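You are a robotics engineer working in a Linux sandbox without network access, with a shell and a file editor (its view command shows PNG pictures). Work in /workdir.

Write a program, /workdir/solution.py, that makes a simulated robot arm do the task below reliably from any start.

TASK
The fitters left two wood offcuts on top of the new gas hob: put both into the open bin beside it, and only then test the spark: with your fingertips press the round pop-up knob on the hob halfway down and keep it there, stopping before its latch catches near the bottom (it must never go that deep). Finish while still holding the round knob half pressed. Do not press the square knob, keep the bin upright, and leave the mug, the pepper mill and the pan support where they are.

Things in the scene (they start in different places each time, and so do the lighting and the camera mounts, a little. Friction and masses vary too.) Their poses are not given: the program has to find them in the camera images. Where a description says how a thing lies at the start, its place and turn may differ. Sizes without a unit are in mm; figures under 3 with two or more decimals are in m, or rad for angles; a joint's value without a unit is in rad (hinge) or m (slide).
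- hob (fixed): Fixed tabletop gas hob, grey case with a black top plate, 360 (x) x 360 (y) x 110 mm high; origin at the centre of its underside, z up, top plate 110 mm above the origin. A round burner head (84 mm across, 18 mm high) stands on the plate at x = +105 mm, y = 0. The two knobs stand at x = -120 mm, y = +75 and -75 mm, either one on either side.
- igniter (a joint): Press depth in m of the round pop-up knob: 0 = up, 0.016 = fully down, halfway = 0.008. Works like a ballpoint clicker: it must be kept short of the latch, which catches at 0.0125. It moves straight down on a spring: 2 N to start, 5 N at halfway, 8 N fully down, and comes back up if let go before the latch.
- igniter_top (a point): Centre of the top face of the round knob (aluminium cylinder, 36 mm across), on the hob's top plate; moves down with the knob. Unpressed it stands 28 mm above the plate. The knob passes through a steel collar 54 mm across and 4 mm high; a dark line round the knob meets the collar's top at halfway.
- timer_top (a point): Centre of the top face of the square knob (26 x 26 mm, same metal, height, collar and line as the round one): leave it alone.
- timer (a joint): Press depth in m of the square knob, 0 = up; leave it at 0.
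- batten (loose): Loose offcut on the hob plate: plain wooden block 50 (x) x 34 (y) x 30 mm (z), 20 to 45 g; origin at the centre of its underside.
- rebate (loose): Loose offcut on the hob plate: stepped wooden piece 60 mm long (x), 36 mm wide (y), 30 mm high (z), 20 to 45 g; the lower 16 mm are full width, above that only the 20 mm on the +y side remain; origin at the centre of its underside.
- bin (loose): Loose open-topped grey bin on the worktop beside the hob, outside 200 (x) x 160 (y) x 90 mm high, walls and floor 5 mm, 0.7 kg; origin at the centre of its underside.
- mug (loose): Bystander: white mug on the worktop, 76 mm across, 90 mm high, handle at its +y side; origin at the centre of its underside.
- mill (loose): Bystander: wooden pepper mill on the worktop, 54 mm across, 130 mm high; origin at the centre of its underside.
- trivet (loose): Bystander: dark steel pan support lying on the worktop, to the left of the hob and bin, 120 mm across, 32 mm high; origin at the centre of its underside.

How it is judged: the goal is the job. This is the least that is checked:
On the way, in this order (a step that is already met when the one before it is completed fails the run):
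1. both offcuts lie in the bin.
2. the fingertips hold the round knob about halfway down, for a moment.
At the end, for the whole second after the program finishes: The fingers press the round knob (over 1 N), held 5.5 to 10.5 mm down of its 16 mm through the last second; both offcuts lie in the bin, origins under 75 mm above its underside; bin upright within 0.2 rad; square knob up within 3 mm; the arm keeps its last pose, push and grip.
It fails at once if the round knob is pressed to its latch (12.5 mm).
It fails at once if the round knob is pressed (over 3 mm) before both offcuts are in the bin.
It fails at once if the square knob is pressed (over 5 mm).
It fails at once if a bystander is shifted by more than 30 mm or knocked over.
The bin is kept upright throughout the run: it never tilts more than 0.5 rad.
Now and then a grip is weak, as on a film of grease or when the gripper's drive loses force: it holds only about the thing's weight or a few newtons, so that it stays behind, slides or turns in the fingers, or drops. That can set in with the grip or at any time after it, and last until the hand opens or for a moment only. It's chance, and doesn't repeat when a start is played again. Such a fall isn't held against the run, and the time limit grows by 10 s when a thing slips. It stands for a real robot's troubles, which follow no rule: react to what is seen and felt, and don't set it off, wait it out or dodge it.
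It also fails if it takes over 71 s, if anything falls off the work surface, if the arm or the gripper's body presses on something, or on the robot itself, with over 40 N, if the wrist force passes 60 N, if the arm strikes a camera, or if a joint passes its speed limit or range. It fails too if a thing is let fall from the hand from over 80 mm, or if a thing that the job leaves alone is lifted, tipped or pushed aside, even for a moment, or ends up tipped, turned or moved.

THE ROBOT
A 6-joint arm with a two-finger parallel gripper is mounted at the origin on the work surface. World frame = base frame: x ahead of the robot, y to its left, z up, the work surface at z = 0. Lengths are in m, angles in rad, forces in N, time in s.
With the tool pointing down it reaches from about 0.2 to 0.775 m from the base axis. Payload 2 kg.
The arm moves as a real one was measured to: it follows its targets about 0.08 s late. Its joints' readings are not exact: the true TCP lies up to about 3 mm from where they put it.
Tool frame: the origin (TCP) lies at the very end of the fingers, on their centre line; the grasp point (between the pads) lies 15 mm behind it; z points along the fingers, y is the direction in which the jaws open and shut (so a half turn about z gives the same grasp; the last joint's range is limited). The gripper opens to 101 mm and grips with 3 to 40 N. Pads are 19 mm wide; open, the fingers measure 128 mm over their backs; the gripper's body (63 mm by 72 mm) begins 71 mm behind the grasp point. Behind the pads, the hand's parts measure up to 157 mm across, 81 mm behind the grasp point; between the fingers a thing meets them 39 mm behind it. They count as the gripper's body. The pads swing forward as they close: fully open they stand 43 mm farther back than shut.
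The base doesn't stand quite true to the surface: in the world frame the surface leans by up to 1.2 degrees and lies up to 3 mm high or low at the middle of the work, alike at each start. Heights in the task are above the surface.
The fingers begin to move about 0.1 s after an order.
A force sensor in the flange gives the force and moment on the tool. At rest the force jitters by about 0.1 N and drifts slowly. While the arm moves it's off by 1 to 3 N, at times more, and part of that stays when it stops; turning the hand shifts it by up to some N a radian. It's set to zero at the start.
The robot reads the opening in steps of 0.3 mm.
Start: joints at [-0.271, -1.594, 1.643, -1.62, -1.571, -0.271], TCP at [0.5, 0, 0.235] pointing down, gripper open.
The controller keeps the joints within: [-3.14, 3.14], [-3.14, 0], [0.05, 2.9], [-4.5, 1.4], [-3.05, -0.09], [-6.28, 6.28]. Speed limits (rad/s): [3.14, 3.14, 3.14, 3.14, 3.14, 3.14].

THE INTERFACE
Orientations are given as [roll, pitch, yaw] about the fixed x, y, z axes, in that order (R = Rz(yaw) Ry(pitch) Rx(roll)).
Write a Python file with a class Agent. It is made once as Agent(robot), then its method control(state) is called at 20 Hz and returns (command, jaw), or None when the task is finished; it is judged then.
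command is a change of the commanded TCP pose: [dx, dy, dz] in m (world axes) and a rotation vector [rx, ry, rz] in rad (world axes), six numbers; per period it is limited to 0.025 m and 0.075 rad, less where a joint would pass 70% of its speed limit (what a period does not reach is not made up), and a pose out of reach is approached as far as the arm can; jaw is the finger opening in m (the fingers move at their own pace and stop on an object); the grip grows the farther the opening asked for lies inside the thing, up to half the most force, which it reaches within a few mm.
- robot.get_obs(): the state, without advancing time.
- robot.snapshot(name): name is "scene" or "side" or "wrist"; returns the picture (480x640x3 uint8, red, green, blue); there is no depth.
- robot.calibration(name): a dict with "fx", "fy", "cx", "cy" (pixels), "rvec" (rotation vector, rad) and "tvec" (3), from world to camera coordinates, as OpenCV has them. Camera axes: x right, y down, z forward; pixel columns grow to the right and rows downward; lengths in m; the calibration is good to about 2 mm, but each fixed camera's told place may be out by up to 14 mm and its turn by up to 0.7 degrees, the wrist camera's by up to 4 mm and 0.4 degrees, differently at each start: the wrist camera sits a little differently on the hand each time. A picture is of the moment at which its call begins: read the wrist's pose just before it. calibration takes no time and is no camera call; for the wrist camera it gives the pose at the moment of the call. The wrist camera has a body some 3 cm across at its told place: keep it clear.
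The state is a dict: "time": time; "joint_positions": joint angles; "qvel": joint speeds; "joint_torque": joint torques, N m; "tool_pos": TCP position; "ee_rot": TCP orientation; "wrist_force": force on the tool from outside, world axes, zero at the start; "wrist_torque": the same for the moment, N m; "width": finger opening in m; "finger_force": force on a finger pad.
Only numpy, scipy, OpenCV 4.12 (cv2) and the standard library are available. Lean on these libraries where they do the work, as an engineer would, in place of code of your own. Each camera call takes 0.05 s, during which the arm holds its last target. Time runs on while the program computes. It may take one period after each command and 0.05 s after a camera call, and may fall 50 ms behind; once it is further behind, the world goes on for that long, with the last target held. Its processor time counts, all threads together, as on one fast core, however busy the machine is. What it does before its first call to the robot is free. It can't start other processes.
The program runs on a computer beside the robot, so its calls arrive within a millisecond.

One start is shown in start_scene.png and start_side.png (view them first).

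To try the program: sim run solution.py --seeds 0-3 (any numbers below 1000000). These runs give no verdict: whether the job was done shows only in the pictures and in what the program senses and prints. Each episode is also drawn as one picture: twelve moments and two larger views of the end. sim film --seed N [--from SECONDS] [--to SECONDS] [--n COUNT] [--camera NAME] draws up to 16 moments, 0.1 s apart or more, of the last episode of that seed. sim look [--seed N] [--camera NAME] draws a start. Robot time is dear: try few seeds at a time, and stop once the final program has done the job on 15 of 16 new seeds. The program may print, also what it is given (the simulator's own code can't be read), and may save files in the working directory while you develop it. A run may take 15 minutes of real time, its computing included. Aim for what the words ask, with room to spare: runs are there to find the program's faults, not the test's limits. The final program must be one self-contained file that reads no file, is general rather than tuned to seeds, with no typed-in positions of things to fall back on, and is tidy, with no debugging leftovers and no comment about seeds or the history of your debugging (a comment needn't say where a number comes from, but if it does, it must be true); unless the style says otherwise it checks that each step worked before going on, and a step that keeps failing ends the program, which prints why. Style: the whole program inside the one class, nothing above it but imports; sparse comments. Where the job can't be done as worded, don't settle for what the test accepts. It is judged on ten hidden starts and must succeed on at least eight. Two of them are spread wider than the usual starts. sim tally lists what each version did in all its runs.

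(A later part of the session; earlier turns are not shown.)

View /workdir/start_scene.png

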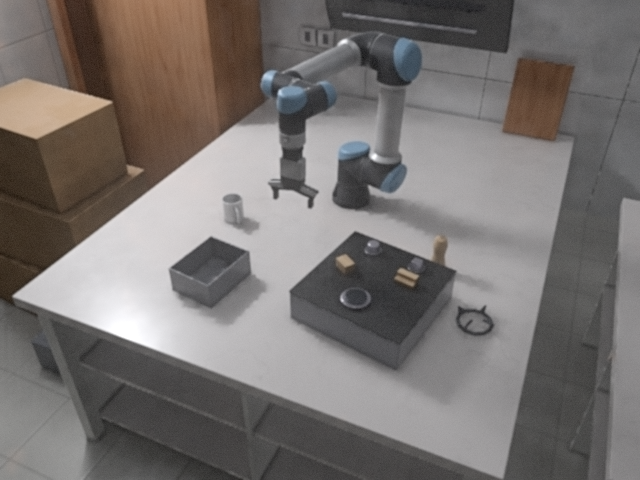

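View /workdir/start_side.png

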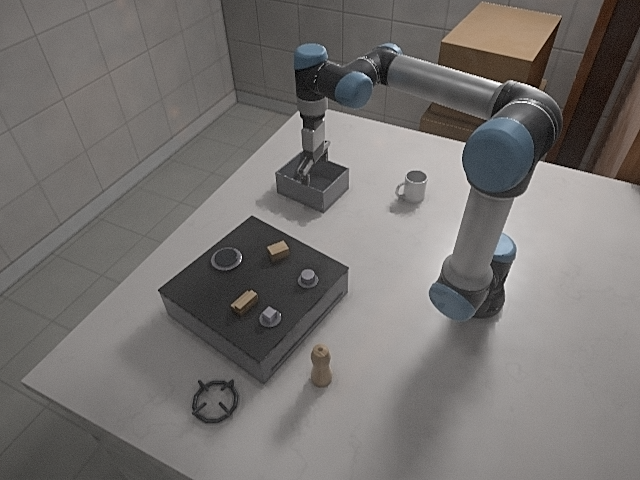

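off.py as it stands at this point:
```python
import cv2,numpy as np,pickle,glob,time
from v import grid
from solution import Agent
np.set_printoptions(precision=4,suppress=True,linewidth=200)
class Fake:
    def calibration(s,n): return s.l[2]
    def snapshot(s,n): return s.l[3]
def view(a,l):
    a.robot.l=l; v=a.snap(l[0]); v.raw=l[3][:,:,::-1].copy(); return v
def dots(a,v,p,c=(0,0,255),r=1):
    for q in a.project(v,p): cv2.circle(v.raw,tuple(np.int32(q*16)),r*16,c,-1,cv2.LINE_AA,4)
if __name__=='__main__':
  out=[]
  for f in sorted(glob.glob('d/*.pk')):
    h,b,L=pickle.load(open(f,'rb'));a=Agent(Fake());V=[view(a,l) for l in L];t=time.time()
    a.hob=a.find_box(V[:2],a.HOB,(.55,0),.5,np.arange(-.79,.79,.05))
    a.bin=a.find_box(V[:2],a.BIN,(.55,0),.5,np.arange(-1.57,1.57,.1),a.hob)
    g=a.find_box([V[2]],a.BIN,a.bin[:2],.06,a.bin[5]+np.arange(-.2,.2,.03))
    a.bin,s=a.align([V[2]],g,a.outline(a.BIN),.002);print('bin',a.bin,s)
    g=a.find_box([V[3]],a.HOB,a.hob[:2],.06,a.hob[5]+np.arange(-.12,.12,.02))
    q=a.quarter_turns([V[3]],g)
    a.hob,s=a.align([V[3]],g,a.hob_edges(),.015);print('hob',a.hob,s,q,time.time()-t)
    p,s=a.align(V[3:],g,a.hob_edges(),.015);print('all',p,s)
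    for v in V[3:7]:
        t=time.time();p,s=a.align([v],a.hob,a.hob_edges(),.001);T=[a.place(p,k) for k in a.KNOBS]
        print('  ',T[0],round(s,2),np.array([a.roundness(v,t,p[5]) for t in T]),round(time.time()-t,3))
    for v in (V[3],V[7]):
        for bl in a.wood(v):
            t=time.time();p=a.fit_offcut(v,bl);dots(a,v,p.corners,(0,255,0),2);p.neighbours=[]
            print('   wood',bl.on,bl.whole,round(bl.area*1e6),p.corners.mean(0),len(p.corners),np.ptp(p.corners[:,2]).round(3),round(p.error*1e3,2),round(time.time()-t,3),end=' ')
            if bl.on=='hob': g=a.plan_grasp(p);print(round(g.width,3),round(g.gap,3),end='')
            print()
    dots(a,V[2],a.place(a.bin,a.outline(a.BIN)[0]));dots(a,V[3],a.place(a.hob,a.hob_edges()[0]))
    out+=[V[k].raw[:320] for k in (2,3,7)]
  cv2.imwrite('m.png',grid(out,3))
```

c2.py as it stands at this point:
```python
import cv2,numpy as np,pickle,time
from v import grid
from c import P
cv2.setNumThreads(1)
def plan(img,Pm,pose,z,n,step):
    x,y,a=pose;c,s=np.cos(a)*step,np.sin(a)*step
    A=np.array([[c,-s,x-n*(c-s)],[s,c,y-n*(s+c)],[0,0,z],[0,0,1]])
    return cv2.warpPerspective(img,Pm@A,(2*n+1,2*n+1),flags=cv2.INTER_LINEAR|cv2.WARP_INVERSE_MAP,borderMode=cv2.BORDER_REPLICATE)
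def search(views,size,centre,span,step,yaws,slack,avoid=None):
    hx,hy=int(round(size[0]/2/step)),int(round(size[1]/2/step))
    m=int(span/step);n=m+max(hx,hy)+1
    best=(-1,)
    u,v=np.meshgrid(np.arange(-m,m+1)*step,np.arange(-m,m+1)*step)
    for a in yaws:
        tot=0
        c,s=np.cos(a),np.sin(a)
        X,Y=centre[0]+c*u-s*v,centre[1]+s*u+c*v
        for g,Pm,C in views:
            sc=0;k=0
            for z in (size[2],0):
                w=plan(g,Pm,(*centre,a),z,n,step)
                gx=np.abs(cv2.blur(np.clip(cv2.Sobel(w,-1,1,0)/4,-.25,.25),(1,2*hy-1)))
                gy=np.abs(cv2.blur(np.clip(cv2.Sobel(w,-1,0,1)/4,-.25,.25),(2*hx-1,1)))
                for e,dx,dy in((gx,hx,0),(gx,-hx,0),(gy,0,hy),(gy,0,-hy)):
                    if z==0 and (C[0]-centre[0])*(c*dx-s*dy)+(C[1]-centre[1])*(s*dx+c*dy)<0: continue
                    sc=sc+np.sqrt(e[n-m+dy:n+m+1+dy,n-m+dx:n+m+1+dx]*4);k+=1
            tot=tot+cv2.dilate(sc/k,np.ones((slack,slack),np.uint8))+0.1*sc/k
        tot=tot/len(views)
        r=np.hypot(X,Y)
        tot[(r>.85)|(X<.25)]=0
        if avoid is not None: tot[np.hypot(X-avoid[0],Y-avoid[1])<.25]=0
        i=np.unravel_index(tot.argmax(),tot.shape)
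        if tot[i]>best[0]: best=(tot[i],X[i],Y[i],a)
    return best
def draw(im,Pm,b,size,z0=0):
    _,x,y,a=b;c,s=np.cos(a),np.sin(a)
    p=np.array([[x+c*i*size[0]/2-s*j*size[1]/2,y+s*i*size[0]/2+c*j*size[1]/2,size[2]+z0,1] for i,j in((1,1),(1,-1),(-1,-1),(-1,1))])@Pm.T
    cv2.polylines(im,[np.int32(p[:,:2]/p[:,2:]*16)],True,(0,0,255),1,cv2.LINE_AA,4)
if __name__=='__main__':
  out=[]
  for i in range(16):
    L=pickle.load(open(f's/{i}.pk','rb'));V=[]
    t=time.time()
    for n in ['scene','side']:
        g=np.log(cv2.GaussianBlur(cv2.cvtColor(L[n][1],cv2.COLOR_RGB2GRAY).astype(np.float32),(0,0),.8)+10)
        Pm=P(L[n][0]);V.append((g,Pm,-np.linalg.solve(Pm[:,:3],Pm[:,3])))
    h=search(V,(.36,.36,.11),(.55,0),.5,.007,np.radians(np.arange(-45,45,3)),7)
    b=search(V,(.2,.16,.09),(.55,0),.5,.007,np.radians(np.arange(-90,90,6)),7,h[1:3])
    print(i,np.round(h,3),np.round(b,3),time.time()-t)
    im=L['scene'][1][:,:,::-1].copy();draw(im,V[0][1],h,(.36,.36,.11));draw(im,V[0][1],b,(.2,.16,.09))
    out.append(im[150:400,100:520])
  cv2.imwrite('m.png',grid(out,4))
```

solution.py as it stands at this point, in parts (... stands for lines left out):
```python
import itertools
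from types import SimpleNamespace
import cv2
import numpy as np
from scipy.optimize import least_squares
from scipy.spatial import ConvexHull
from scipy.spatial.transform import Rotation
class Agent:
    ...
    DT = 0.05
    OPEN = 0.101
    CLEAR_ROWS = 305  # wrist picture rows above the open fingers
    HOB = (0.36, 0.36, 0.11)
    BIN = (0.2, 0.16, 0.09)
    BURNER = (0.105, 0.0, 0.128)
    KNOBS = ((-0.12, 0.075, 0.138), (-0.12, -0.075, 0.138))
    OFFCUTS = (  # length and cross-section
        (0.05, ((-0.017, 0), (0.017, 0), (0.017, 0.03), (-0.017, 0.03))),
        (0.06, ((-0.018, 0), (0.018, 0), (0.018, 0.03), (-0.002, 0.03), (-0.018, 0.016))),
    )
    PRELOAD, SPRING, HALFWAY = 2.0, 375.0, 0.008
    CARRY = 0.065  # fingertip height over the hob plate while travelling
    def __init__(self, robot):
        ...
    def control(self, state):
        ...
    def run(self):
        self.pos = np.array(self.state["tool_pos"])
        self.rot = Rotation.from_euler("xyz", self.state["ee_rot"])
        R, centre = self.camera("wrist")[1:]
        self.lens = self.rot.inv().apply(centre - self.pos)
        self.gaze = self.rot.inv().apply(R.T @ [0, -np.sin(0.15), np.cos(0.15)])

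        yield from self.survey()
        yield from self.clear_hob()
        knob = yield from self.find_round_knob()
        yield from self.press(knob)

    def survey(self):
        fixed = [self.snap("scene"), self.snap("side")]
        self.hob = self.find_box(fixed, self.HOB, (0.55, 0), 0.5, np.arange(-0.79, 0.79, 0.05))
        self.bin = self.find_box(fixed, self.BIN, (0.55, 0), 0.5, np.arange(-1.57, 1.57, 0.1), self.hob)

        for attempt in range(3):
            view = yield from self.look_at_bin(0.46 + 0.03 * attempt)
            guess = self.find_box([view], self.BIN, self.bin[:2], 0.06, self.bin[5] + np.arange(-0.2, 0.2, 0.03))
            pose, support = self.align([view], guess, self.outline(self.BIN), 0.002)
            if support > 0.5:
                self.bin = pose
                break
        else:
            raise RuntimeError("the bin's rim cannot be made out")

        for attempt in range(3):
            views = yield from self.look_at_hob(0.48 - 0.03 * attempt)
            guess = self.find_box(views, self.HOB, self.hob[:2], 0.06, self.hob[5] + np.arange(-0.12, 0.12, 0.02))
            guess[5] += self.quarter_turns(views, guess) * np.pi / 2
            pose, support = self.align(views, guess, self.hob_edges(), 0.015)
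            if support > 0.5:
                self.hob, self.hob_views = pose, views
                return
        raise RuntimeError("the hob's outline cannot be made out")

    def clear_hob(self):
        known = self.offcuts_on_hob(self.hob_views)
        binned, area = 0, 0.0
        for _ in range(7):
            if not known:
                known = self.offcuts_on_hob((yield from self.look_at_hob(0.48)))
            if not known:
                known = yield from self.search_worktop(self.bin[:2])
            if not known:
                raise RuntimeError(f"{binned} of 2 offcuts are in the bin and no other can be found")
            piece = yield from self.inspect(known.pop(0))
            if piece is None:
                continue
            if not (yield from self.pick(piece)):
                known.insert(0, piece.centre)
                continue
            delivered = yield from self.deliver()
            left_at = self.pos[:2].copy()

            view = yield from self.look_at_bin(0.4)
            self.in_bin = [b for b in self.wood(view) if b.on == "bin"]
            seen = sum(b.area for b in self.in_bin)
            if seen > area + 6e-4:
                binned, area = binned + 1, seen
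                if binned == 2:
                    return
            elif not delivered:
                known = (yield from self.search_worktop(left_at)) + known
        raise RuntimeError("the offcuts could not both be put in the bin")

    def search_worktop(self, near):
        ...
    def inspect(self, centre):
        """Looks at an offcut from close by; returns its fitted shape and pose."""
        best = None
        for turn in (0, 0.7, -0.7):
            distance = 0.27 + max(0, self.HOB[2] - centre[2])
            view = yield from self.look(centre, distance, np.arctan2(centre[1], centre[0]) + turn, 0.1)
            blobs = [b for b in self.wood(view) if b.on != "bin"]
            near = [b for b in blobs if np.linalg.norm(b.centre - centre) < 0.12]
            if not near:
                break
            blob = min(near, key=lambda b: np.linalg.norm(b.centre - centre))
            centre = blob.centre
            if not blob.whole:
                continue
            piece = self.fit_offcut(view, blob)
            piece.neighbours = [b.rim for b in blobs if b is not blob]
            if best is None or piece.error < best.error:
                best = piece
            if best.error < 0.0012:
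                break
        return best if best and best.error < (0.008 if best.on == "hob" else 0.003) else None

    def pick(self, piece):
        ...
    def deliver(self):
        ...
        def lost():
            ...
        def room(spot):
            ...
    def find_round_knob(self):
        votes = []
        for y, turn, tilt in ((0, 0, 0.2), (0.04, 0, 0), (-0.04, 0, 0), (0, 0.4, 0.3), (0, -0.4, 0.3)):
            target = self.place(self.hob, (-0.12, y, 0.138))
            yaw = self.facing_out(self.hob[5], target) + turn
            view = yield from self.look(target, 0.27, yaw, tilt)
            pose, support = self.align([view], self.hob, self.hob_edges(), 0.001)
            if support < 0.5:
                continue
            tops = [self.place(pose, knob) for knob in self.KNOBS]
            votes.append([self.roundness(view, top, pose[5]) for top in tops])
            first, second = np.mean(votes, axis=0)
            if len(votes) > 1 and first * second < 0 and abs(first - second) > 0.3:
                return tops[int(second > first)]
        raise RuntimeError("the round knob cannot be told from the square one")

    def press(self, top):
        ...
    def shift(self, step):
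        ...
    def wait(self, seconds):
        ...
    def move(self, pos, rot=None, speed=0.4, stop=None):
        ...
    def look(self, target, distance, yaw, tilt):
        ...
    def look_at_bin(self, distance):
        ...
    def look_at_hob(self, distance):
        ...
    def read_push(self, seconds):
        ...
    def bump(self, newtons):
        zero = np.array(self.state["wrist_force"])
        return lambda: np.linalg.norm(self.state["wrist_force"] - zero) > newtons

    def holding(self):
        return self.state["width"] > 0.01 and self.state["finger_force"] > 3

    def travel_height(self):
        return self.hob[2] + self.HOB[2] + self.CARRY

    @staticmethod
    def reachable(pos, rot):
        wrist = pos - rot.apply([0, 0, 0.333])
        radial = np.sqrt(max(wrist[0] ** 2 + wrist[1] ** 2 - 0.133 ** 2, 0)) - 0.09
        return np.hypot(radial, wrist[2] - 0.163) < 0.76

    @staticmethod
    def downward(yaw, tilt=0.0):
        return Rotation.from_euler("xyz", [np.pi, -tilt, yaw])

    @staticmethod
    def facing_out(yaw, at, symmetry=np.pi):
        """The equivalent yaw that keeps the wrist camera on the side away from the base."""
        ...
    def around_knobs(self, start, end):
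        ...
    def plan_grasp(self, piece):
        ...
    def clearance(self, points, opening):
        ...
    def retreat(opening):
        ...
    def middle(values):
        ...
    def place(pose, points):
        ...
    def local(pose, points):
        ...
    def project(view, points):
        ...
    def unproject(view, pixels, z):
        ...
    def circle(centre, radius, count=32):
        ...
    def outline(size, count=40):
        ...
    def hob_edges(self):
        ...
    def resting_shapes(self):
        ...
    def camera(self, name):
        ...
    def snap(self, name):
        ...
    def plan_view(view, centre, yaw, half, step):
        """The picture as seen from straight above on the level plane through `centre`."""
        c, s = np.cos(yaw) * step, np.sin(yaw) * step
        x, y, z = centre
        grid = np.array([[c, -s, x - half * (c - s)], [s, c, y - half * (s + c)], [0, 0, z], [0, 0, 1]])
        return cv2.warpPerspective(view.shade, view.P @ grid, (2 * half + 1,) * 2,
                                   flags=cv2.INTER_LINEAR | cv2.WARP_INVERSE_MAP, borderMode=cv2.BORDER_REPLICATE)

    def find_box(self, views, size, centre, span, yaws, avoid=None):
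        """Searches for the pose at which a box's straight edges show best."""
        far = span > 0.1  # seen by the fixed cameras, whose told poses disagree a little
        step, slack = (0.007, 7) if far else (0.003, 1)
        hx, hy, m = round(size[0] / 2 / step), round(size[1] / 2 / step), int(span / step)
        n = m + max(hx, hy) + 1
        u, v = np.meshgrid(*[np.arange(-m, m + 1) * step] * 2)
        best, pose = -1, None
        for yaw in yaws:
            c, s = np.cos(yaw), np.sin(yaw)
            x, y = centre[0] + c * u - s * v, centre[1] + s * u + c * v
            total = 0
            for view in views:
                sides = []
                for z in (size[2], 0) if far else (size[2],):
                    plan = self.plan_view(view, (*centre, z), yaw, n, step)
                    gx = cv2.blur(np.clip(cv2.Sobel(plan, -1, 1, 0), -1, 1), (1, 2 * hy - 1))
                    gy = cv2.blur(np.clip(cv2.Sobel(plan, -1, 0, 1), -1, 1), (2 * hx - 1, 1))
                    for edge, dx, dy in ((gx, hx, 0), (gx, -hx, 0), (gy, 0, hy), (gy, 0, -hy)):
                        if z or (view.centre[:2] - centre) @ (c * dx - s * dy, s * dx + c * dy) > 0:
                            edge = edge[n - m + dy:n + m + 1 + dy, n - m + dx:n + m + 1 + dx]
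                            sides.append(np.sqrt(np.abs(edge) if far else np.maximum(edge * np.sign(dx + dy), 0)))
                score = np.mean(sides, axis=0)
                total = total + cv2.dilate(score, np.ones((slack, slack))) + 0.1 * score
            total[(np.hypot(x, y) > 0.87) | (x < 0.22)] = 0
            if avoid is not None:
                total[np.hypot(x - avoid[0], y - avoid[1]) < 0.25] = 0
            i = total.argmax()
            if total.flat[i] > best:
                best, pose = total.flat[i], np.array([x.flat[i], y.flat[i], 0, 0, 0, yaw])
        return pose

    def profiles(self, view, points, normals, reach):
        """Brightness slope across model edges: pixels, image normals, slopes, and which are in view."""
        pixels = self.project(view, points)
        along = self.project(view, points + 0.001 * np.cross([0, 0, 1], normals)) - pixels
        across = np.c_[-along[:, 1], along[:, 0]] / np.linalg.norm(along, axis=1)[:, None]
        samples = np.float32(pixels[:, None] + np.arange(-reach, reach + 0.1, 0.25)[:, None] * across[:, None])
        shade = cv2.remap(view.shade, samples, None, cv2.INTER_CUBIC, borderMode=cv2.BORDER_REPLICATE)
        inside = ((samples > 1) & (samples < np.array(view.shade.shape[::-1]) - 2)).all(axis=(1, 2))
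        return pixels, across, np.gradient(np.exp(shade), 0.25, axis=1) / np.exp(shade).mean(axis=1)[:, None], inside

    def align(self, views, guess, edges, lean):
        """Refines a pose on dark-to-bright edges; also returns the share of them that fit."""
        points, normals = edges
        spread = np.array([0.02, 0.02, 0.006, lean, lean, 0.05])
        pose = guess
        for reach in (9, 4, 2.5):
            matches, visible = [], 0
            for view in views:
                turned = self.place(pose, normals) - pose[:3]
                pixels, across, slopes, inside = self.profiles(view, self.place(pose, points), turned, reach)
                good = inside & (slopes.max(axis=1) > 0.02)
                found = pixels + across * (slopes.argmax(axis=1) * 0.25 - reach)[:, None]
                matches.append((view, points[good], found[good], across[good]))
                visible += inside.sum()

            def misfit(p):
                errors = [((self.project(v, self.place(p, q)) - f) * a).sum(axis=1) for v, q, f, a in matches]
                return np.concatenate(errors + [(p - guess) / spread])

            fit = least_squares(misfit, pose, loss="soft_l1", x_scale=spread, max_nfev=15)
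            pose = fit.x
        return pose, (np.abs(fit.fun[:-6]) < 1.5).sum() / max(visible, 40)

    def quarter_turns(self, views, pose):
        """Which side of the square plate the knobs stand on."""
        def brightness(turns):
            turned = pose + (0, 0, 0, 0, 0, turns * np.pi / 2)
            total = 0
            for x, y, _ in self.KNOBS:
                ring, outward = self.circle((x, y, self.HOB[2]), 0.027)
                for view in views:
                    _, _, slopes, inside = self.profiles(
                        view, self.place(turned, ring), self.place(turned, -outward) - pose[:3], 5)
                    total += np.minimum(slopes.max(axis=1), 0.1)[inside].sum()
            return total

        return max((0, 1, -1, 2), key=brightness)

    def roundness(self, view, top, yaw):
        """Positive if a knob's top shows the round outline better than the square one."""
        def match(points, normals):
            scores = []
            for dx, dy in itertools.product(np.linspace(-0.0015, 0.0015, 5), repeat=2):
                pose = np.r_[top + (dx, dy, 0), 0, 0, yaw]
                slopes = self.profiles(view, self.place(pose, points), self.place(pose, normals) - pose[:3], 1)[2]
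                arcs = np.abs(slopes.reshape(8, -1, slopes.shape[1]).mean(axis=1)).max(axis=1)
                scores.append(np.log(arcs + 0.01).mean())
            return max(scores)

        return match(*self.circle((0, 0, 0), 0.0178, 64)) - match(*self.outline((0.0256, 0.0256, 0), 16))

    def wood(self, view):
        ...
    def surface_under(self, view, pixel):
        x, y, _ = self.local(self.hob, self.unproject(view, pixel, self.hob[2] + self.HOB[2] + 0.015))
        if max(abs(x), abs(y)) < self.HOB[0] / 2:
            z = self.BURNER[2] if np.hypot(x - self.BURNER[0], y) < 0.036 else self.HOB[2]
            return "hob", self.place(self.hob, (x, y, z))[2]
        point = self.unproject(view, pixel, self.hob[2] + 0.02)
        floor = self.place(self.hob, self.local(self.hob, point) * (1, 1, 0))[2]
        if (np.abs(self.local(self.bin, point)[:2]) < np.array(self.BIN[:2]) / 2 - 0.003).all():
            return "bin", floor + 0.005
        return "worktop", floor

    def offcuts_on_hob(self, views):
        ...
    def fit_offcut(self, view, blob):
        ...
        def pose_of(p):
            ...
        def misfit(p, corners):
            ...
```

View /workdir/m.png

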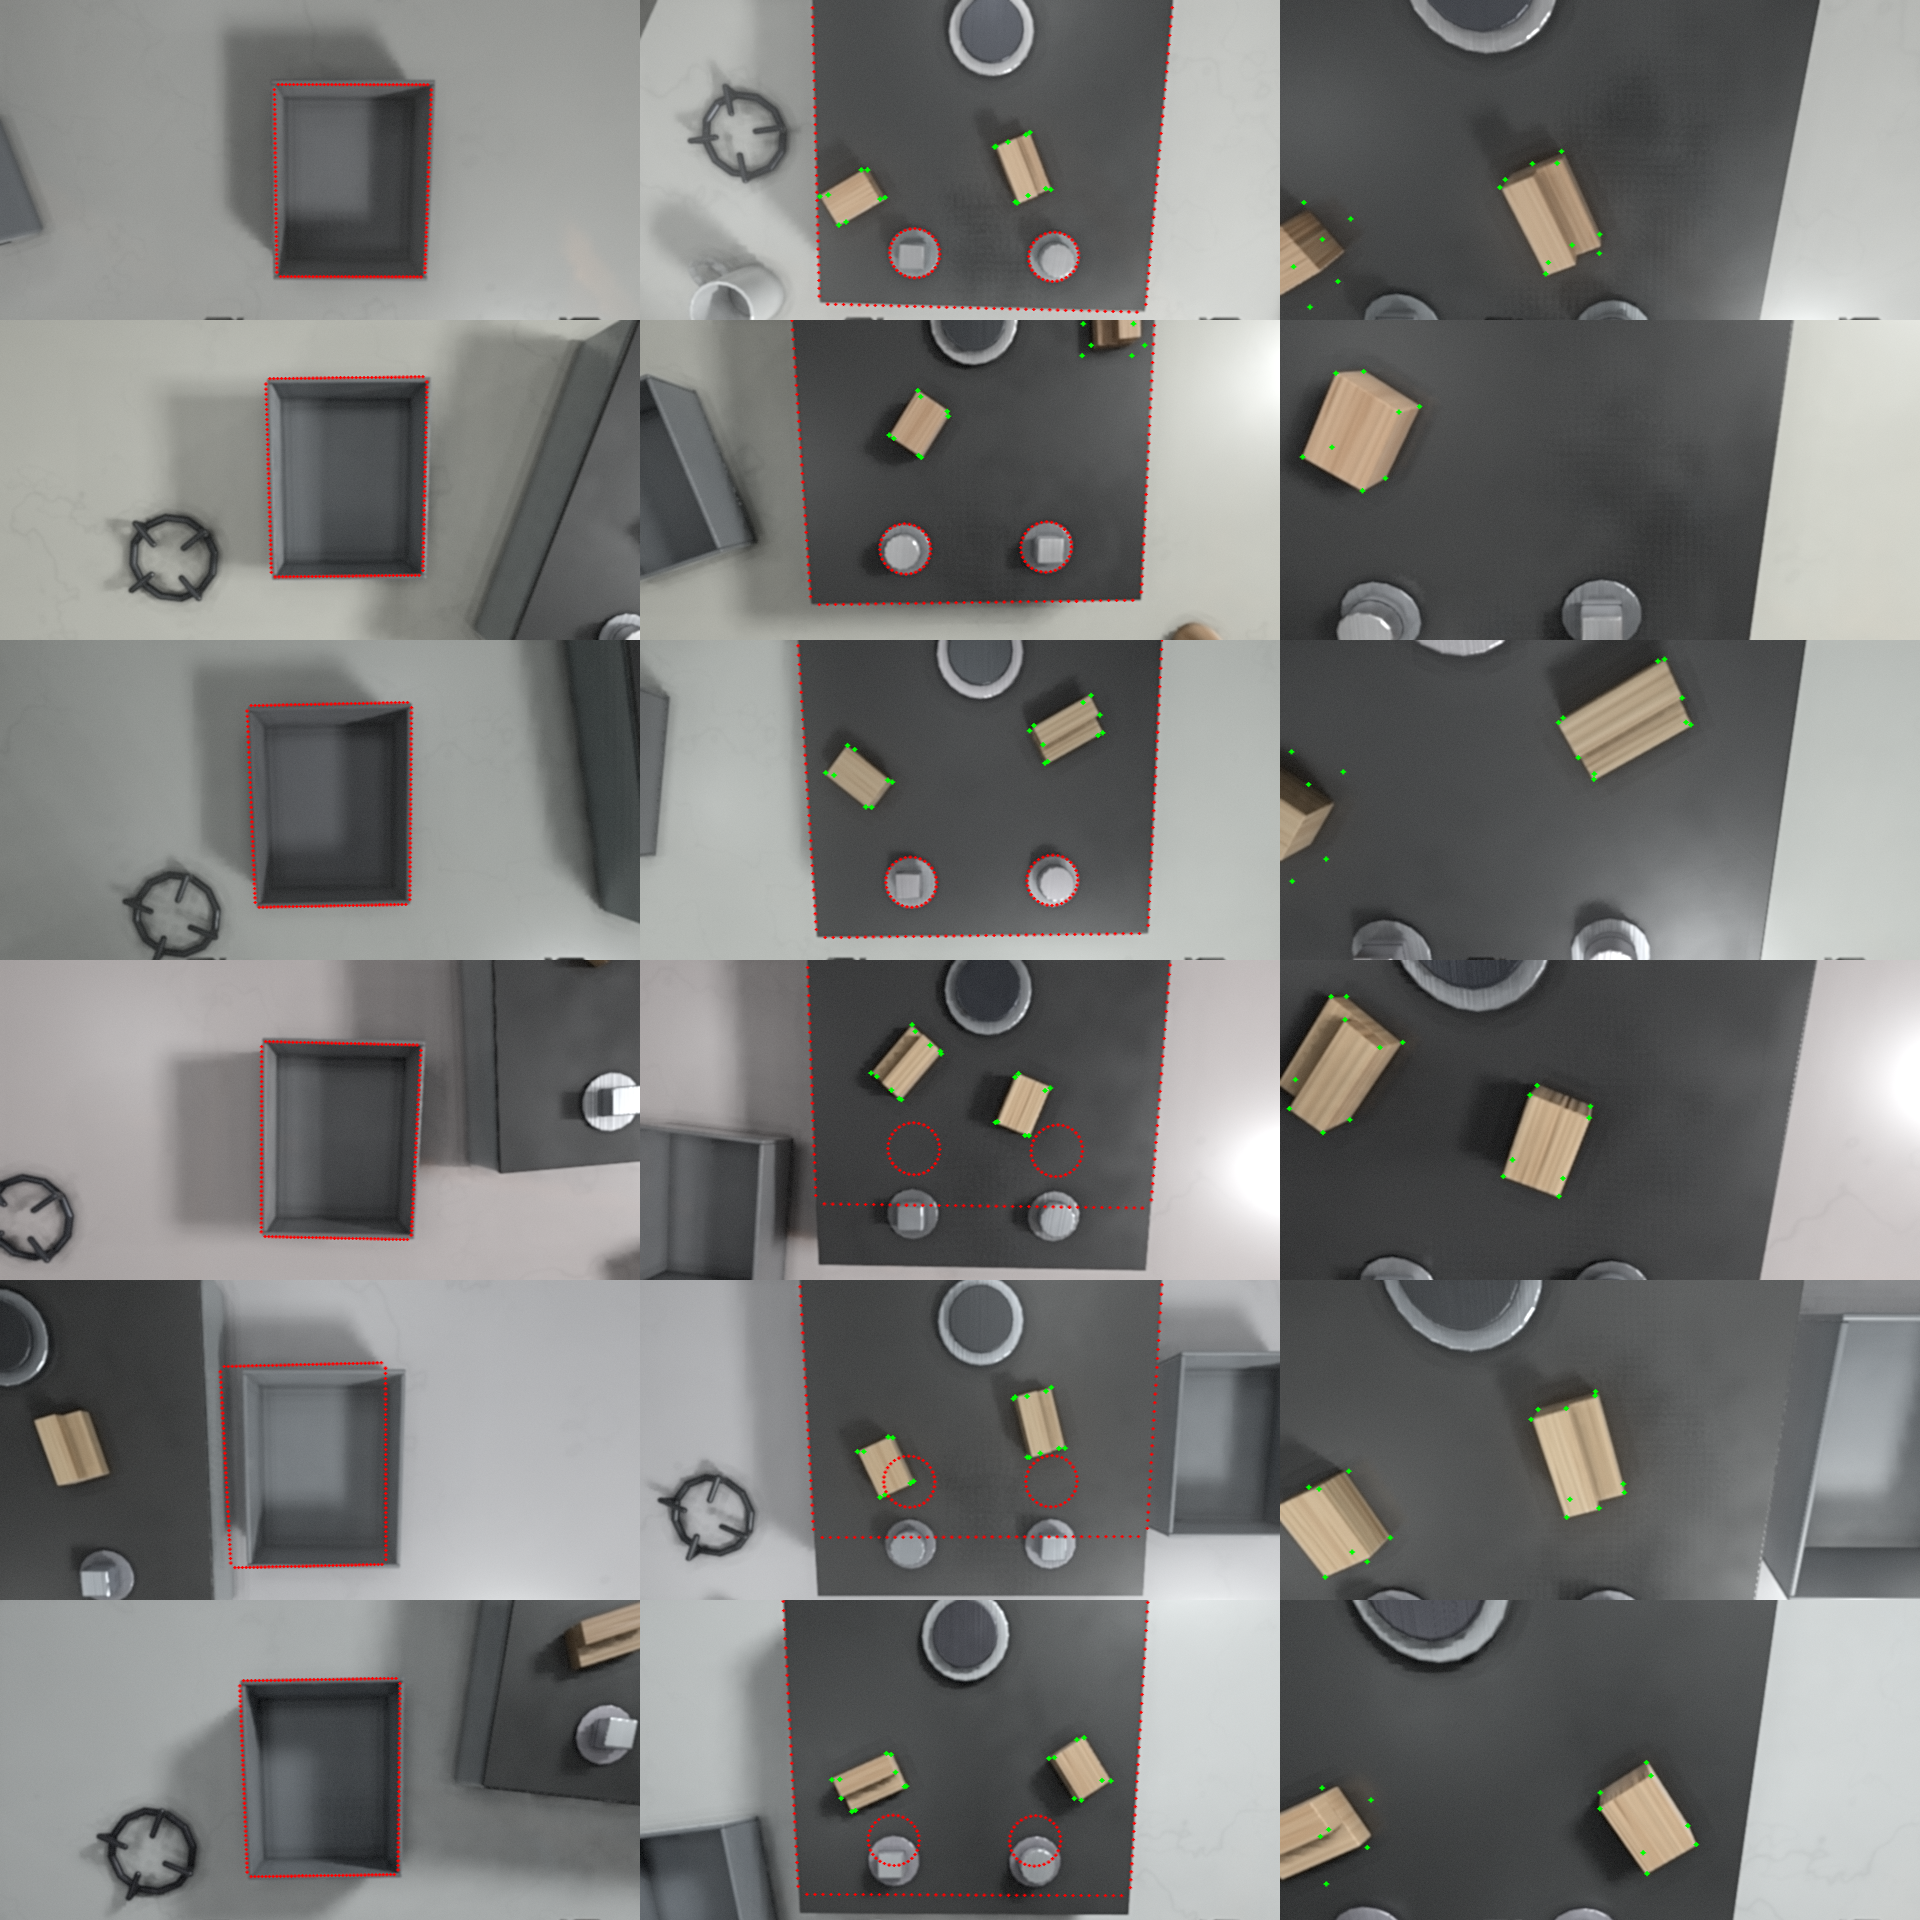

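```bash
cd /workdir; python3 - <<'E'
s=open('solution.py').read()
def between(a,b,new):
    global s
    i=s.index(a);j=s.index(b,i);s=s[:i]+new+s[j:]
between('    def survey(self):','    def clear_hob','''    def survey(self):
        fixed = [self.snap("scene"), self.snap("side")]
        self.hob = self.spot_box(fixed, self.HOB, np.arange(-0.79, 0.79, 0.05))
        self.bin = self.spot_box(fixed, self.BIN, np.arange(-1.57, 1.57, 0.1), avoid=self.hob)

        for attempt in range(3):
            pose, contrast = self.find_rim((yield from self.look_at_bin(0.46 - 0.03 * attempt)))
            if contrast > 0.15:
                self.bin = pose
                break
        else:
            raise RuntimeError("the bin's rim cannot be made out")

        for attempt in range(3):
            views = yield from self.look_at_hob(0.48 - 0.03 * attempt)
            pose, support = self.align_hob(views, self.find_plate(views), lean=0.01)
            if support > 0.6:
                self.hob = pose
                self.bin[2] = self.worktop_height(self.bin[:3])
                return views
        raise RuntimeError("the hob's outline cannot be made out")

''')
s=s.replace('''        yield from self.survey()
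        yield from self.clear_hob()''','''        views = yield from self.survey()
        yield from self.clear_hob(self.offcuts_on_hob(views))''').replace('''    def clear_hob(self):
        known = self.offcuts_on_hob(self.hob_views)
''','''    def clear_hob(self, known):
''')
between('    def find_box(','    def profiles','''    def search(self, score, centre, reach, step, yaws):
        """Best pose on a grid of places and turns; `score(yaw, x, y)` rates one turn's places."""
        u, v = np.meshgrid(*[np.arange(-reach, reach + 1) * step] * 2)
        best, pose = -np.inf, None
        for yaw in yaws:
            x = centre[0] + np.cos(yaw) * u - np.sin(yaw) * v
            y = centre[1] + np.sin(yaw) * u + np.cos(yaw) * v
            scores = score(yaw, x, y)
            i = scores.argmax()
            if scores.flat[i] > best:
                best, pose = scores.flat[i], np.array([x.flat[i], y.flat[i], 0, 0, 0, yaw])
        return pose, best

    def side_strengths(self, view, size, centre, reach, step, yaw):
        """Contrast along the +x, -x, +y and -y sides of a level rectangle, for each place on a grid."""
        hx, hy = round(size[0] / 2 / step), round(size[1] / 2 / step)
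        n = reach + max(hx, hy) + 1
        plan = self.plan_view(view, (*centre, size[2]), yaw, n, step)
        gx = cv2.blur(np.clip(cv2.Sobel(plan, -1, 1, 0), -1, 1), (1, 2 * hy - 1))
        gy = cv2.blur(np.clip(cv2.Sobel(plan, -1, 0, 1), -1, 1), (2 * hx - 1, 1))
        low, high = n - reach, n + reach + 1
        return np.sqrt(np.abs([edge[low + dy:high + dy, low + dx:high + dx]
                               for edge, dx, dy in ((gx, hx, 0), (gx, -hx, 0), (gy, 0, hy), (gy, 0, -hy))]))

    def spot_box(self, views, size, yaws, avoid=None):
        """Rough pose of a box anywhere ahead of the robot, from the fixed cameras."""
        centre, reach, step = np.array([0.55, 0]), 72, 0.007

        def score(yaw, x, y):
            total = 0
            for view in views:
                ahead, left, _ = self.local(np.r_[centre, 0, 0, 0, yaw], view.centre)
                top = self.side_strengths(view, size, centre, reach, step, yaw)
                foot = self.side_strengths(view, (*size[:2], 0), centre, reach, step, yaw)
                edges = np.mean([*top, foot[int(ahead < 0)], foot[2 + int(left < 0)]], axis=0)
                total = total + cv2.dilate(edges, np.ones((7, 7))) + 0.1 * edges  # the cameras disagree a little
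            total[(np.hypot(x, y) > 0.87) | (x < 0.22)] = 0
            if avoid is not None:
                total[np.hypot(x - avoid[0], y - avoid[1]) < 0.25] = 0
            return total

        return self.search(score, centre, reach, step, yaws)[0]

    def find_rim(self, view):
        centre, reach, step = self.bin[:2], 36, 0.005 / 3

        def score(yaw, x, y):
            outer = self.side_strengths(view, self.BIN, centre, reach, step, yaw)
            inner = self.side_strengths(view, np.subtract(self.BIN, (0.01, 0.01, 0)), centre, reach, step, yaw)
            return np.sqrt(outer + inner).mean(axis=0) ** 2 / 2

        return self.search(score, centre, reach, step, self.bin[5] + np.arange(-0.2, 0.2, 0.015))

    def find_plate(self, views):
        centre, reach, step, half = self.hob[:2], 20, 0.003, 62
        points, normals = self.hob_edges()
        pattern = np.zeros((2 * half + 1, 2 * half + 1, 2), np.float32)
        columns, rows = np.round(points[:, :2] / step).astype(int).T + half
        pattern[rows, columns] = normals[:, :2]

        def score(yaw, x, y):
            slopes = 0
            for view in views:
                plan = self.plan_view(view, (*centre, self.HOB[2]), yaw, half + reach, step)
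                slope = cv2.merge([cv2.Sobel(plan, -1, 1, 0), cv2.Sobel(plan, -1, 0, 1)])
                slopes = slopes + slope / (np.linalg.norm(slope, axis=2, keepdims=True) + 0.5)
            return cv2.matchTemplate(slopes, pattern, cv2.TM_CCORR)

        yaw = self.search(score, centre, reach, step, self.hob[5] + np.arange(-0.12, 0.12, 0.015))[0][5]
        return self.search(score, centre, reach, step, yaw + np.arange(-1, 3) * np.pi / 2)[0]

''')
between('    def quarter_turns','    def roundness','')
s=s.replace('''    def align(self, views, guess, edges, lean):
        """Refines a pose on dark-to-bright edges; also returns the share of them that fit."""
        points, normals = edges''','''    def align_hob(self, views, guess, lean):
        """Refines the hob's pose on its edges; also returns the share of them that fit."""
        points, normals = self.hob_edges()''')
s=s.replace('self.align([view], self.hob, self.hob_edges(), 0.001)','self.align_hob([view], self.hob, lean=0.001)')
s=s.replace('floor = self.place(self.hob, self.local(self.hob, point) * (1, 1, 0))[2]','floor = self.worktop_height(point)')
s=s.replace('''    def travel_height(self):''','''    def worktop_height(self, point):
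        return self.place(self.hob, self.local(self.hob, point) * (1, 1, 0))[2]

    def travel_height(self):''')
s=s.replace('best.error < 0.0012','best.error < 0.002')
s=s.replace('    def search(self, score,','    @staticmethod\n    def search(score,')
open('solution.py','w').write(s)
s=open('off.py').read()
between("    a.hob=a.find_box(V[:2]","    for v in V[3:7]","""    a.hob=a.spot_box(V[:2],a.HOB,np.arange(-.79,.79,.05))
    a.bin=a.spot_box(V[:2],a.BIN,np.arange(-1.57,1.57,.1),a.hob)
    a.bin,s=a.find_rim(V[2]);print('bin',a.bin,s, 'false',a.find_rim(V[4])[1])
    a.hob,s=a.align_hob([V[3]],a.find_plate([V[3]]),.01);print('hob',a.hob,s,time.time()-t)
""")
s=s.replace("a.align([v],a.hob,a.hob_edges(),.001)","a.align_hob([v],a.hob,.001)").replace("for k in (2,3,7)","for k in (2,3)").replace("grid(out,3)","grid(out,4)")
open('off.py','w').write(s)
E
python3 off.py | grep -v wood
```

View /workdir/m.png

```text
bin [ 0.5611 -0.2779  0.      0.      0.      0.21  ] 0.7618776 false 0.14752449
hob [ 0.4972  0.3114 -0.0031 -0.0032 -0.0047  0.4984] 1.0 0.5365481376647949
   [0.3552 0.32   0.1342] 1.0 [-0.3629  0.986 ] 0.053
   [0.3555 0.32   0.1347] 0.85 [-0.6152  1.3383] 0.058
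   [0.3553 0.3197 0.135 ] 0.82 [-0.1783  0.9168] 0.058
   [0.3553 0.3206 0.1349] 0.89 [-1.2016  1.195 ] 0.057
bin [0.5865 0.2822 0.     0.     0.     0.11  ] 0.8589169 false 0.1395676
hob [ 0.5631 -0.1072 -0.0001  0.0048 -0.0087 -0.196 ] 0.9761904761904762 0.5370266437530518
   [ 0.4587 -0.0107  0.1373] 0.98 [ 1.0249 -0.4196] 0.055
   [ 0.4592 -0.0121  0.1387] 0.91 [ 1.2017 -0.6137] 0.059
   [ 0.4592 -0.0125  0.1389] 0.9 [ 1.4608 -0.9242] 0.059
   [ 0.4594 -0.0115  0.1396] 0.88 [ 1.3191 -0.7809] 0.059
bin [ 0.5661  0.2645  0.      0.      0.     -0.075 ] 0.76290447 false 0.023999773
hob [ 0.6069 -0.2094  0.0025 -0.0026 -0.0028  0.1192] 1.0 0.5359594821929932
   [ 0.4784 -0.1488  0.14  ] 1.0 [-0.5269  0.9704] 0.054
   [ 0.4805 -0.1498  0.1409] 0.89 [-0.2247  1.1204] 0.061
   [ 0.4804 -0.1501  0.141 ] 0.85 [-0.7416  0.8715] 0.06
   [ 0.4809 -0.1492  0.1416] 0.89 [-1.0295  1.1392] 0.062
bin [ 0.5184  0.1011  0.      0.      0.     -0.22  ] 0.80764234 false 0.40804225
hob [ 0.6148 -0.2414  0.0005  0.0001 -0.0069 -0.1192] 1.0 0.5297040939331055
   [ 0.5037 -0.1526  0.1377] 1.0 [-0.3679  1.0757] 0.053
   [ 0.5043 -0.1527  0.1389] 0.84 [-0.3103  1.4046] 0.064
   [ 0.504  -0.1529  0.1395] 0.82 [-0.797   1.1983] 0.059
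   [ 0.5048 -0.1523  0.1392] 0.91 [-1.1693  1.1901] 0.061
bin [ 0.6431 -0.1529  0.      0.      0.      0.11  ] 0.8051055 false 0.14394185
hob [ 0.6298  0.1378 -0.0009 -0.0031 -0.0059  0.1089] 0.8529411764705882 0.5267014503479004
   [0.5015 0.1997 0.136 ] 0.85 [ 1.0745 -0.0381] 0.053
   [0.502  0.1989 0.137 ] 0.86 [ 1.4207 -0.4238] 0.061
   [0.5018 0.1985 0.1374] 0.86 [ 0.7391 -0.808 ] 0.062
   [0.5023 0.1993 0.1369] 0.77 [ 1.5492 -0.728 ] 0.057
bin [ 0.5446  0.2624  0.      0.      0.     -0.09  ] 0.7493676 false 0.30274254
hob [ 0.6634 -0.1045  0.0031  0.0021 -0.0062 -0.2134] 0.9850746268656716 0.4602847099304199
   [ 0.5612 -0.0058  0.1405] 0.99 [-0.477   1.0338] 0.027
   [ 0.5625 -0.0068  0.1412] 0.88 [-0.4439  1.6194] 0.03
   [ 0.5625 -0.0071  0.1415] 0.87 [-0.5024  1.7625] 0.04
   [ 0.5627 -0.0062  0.1418] 0.89 [-1.1032  1.1181] 0.048
```

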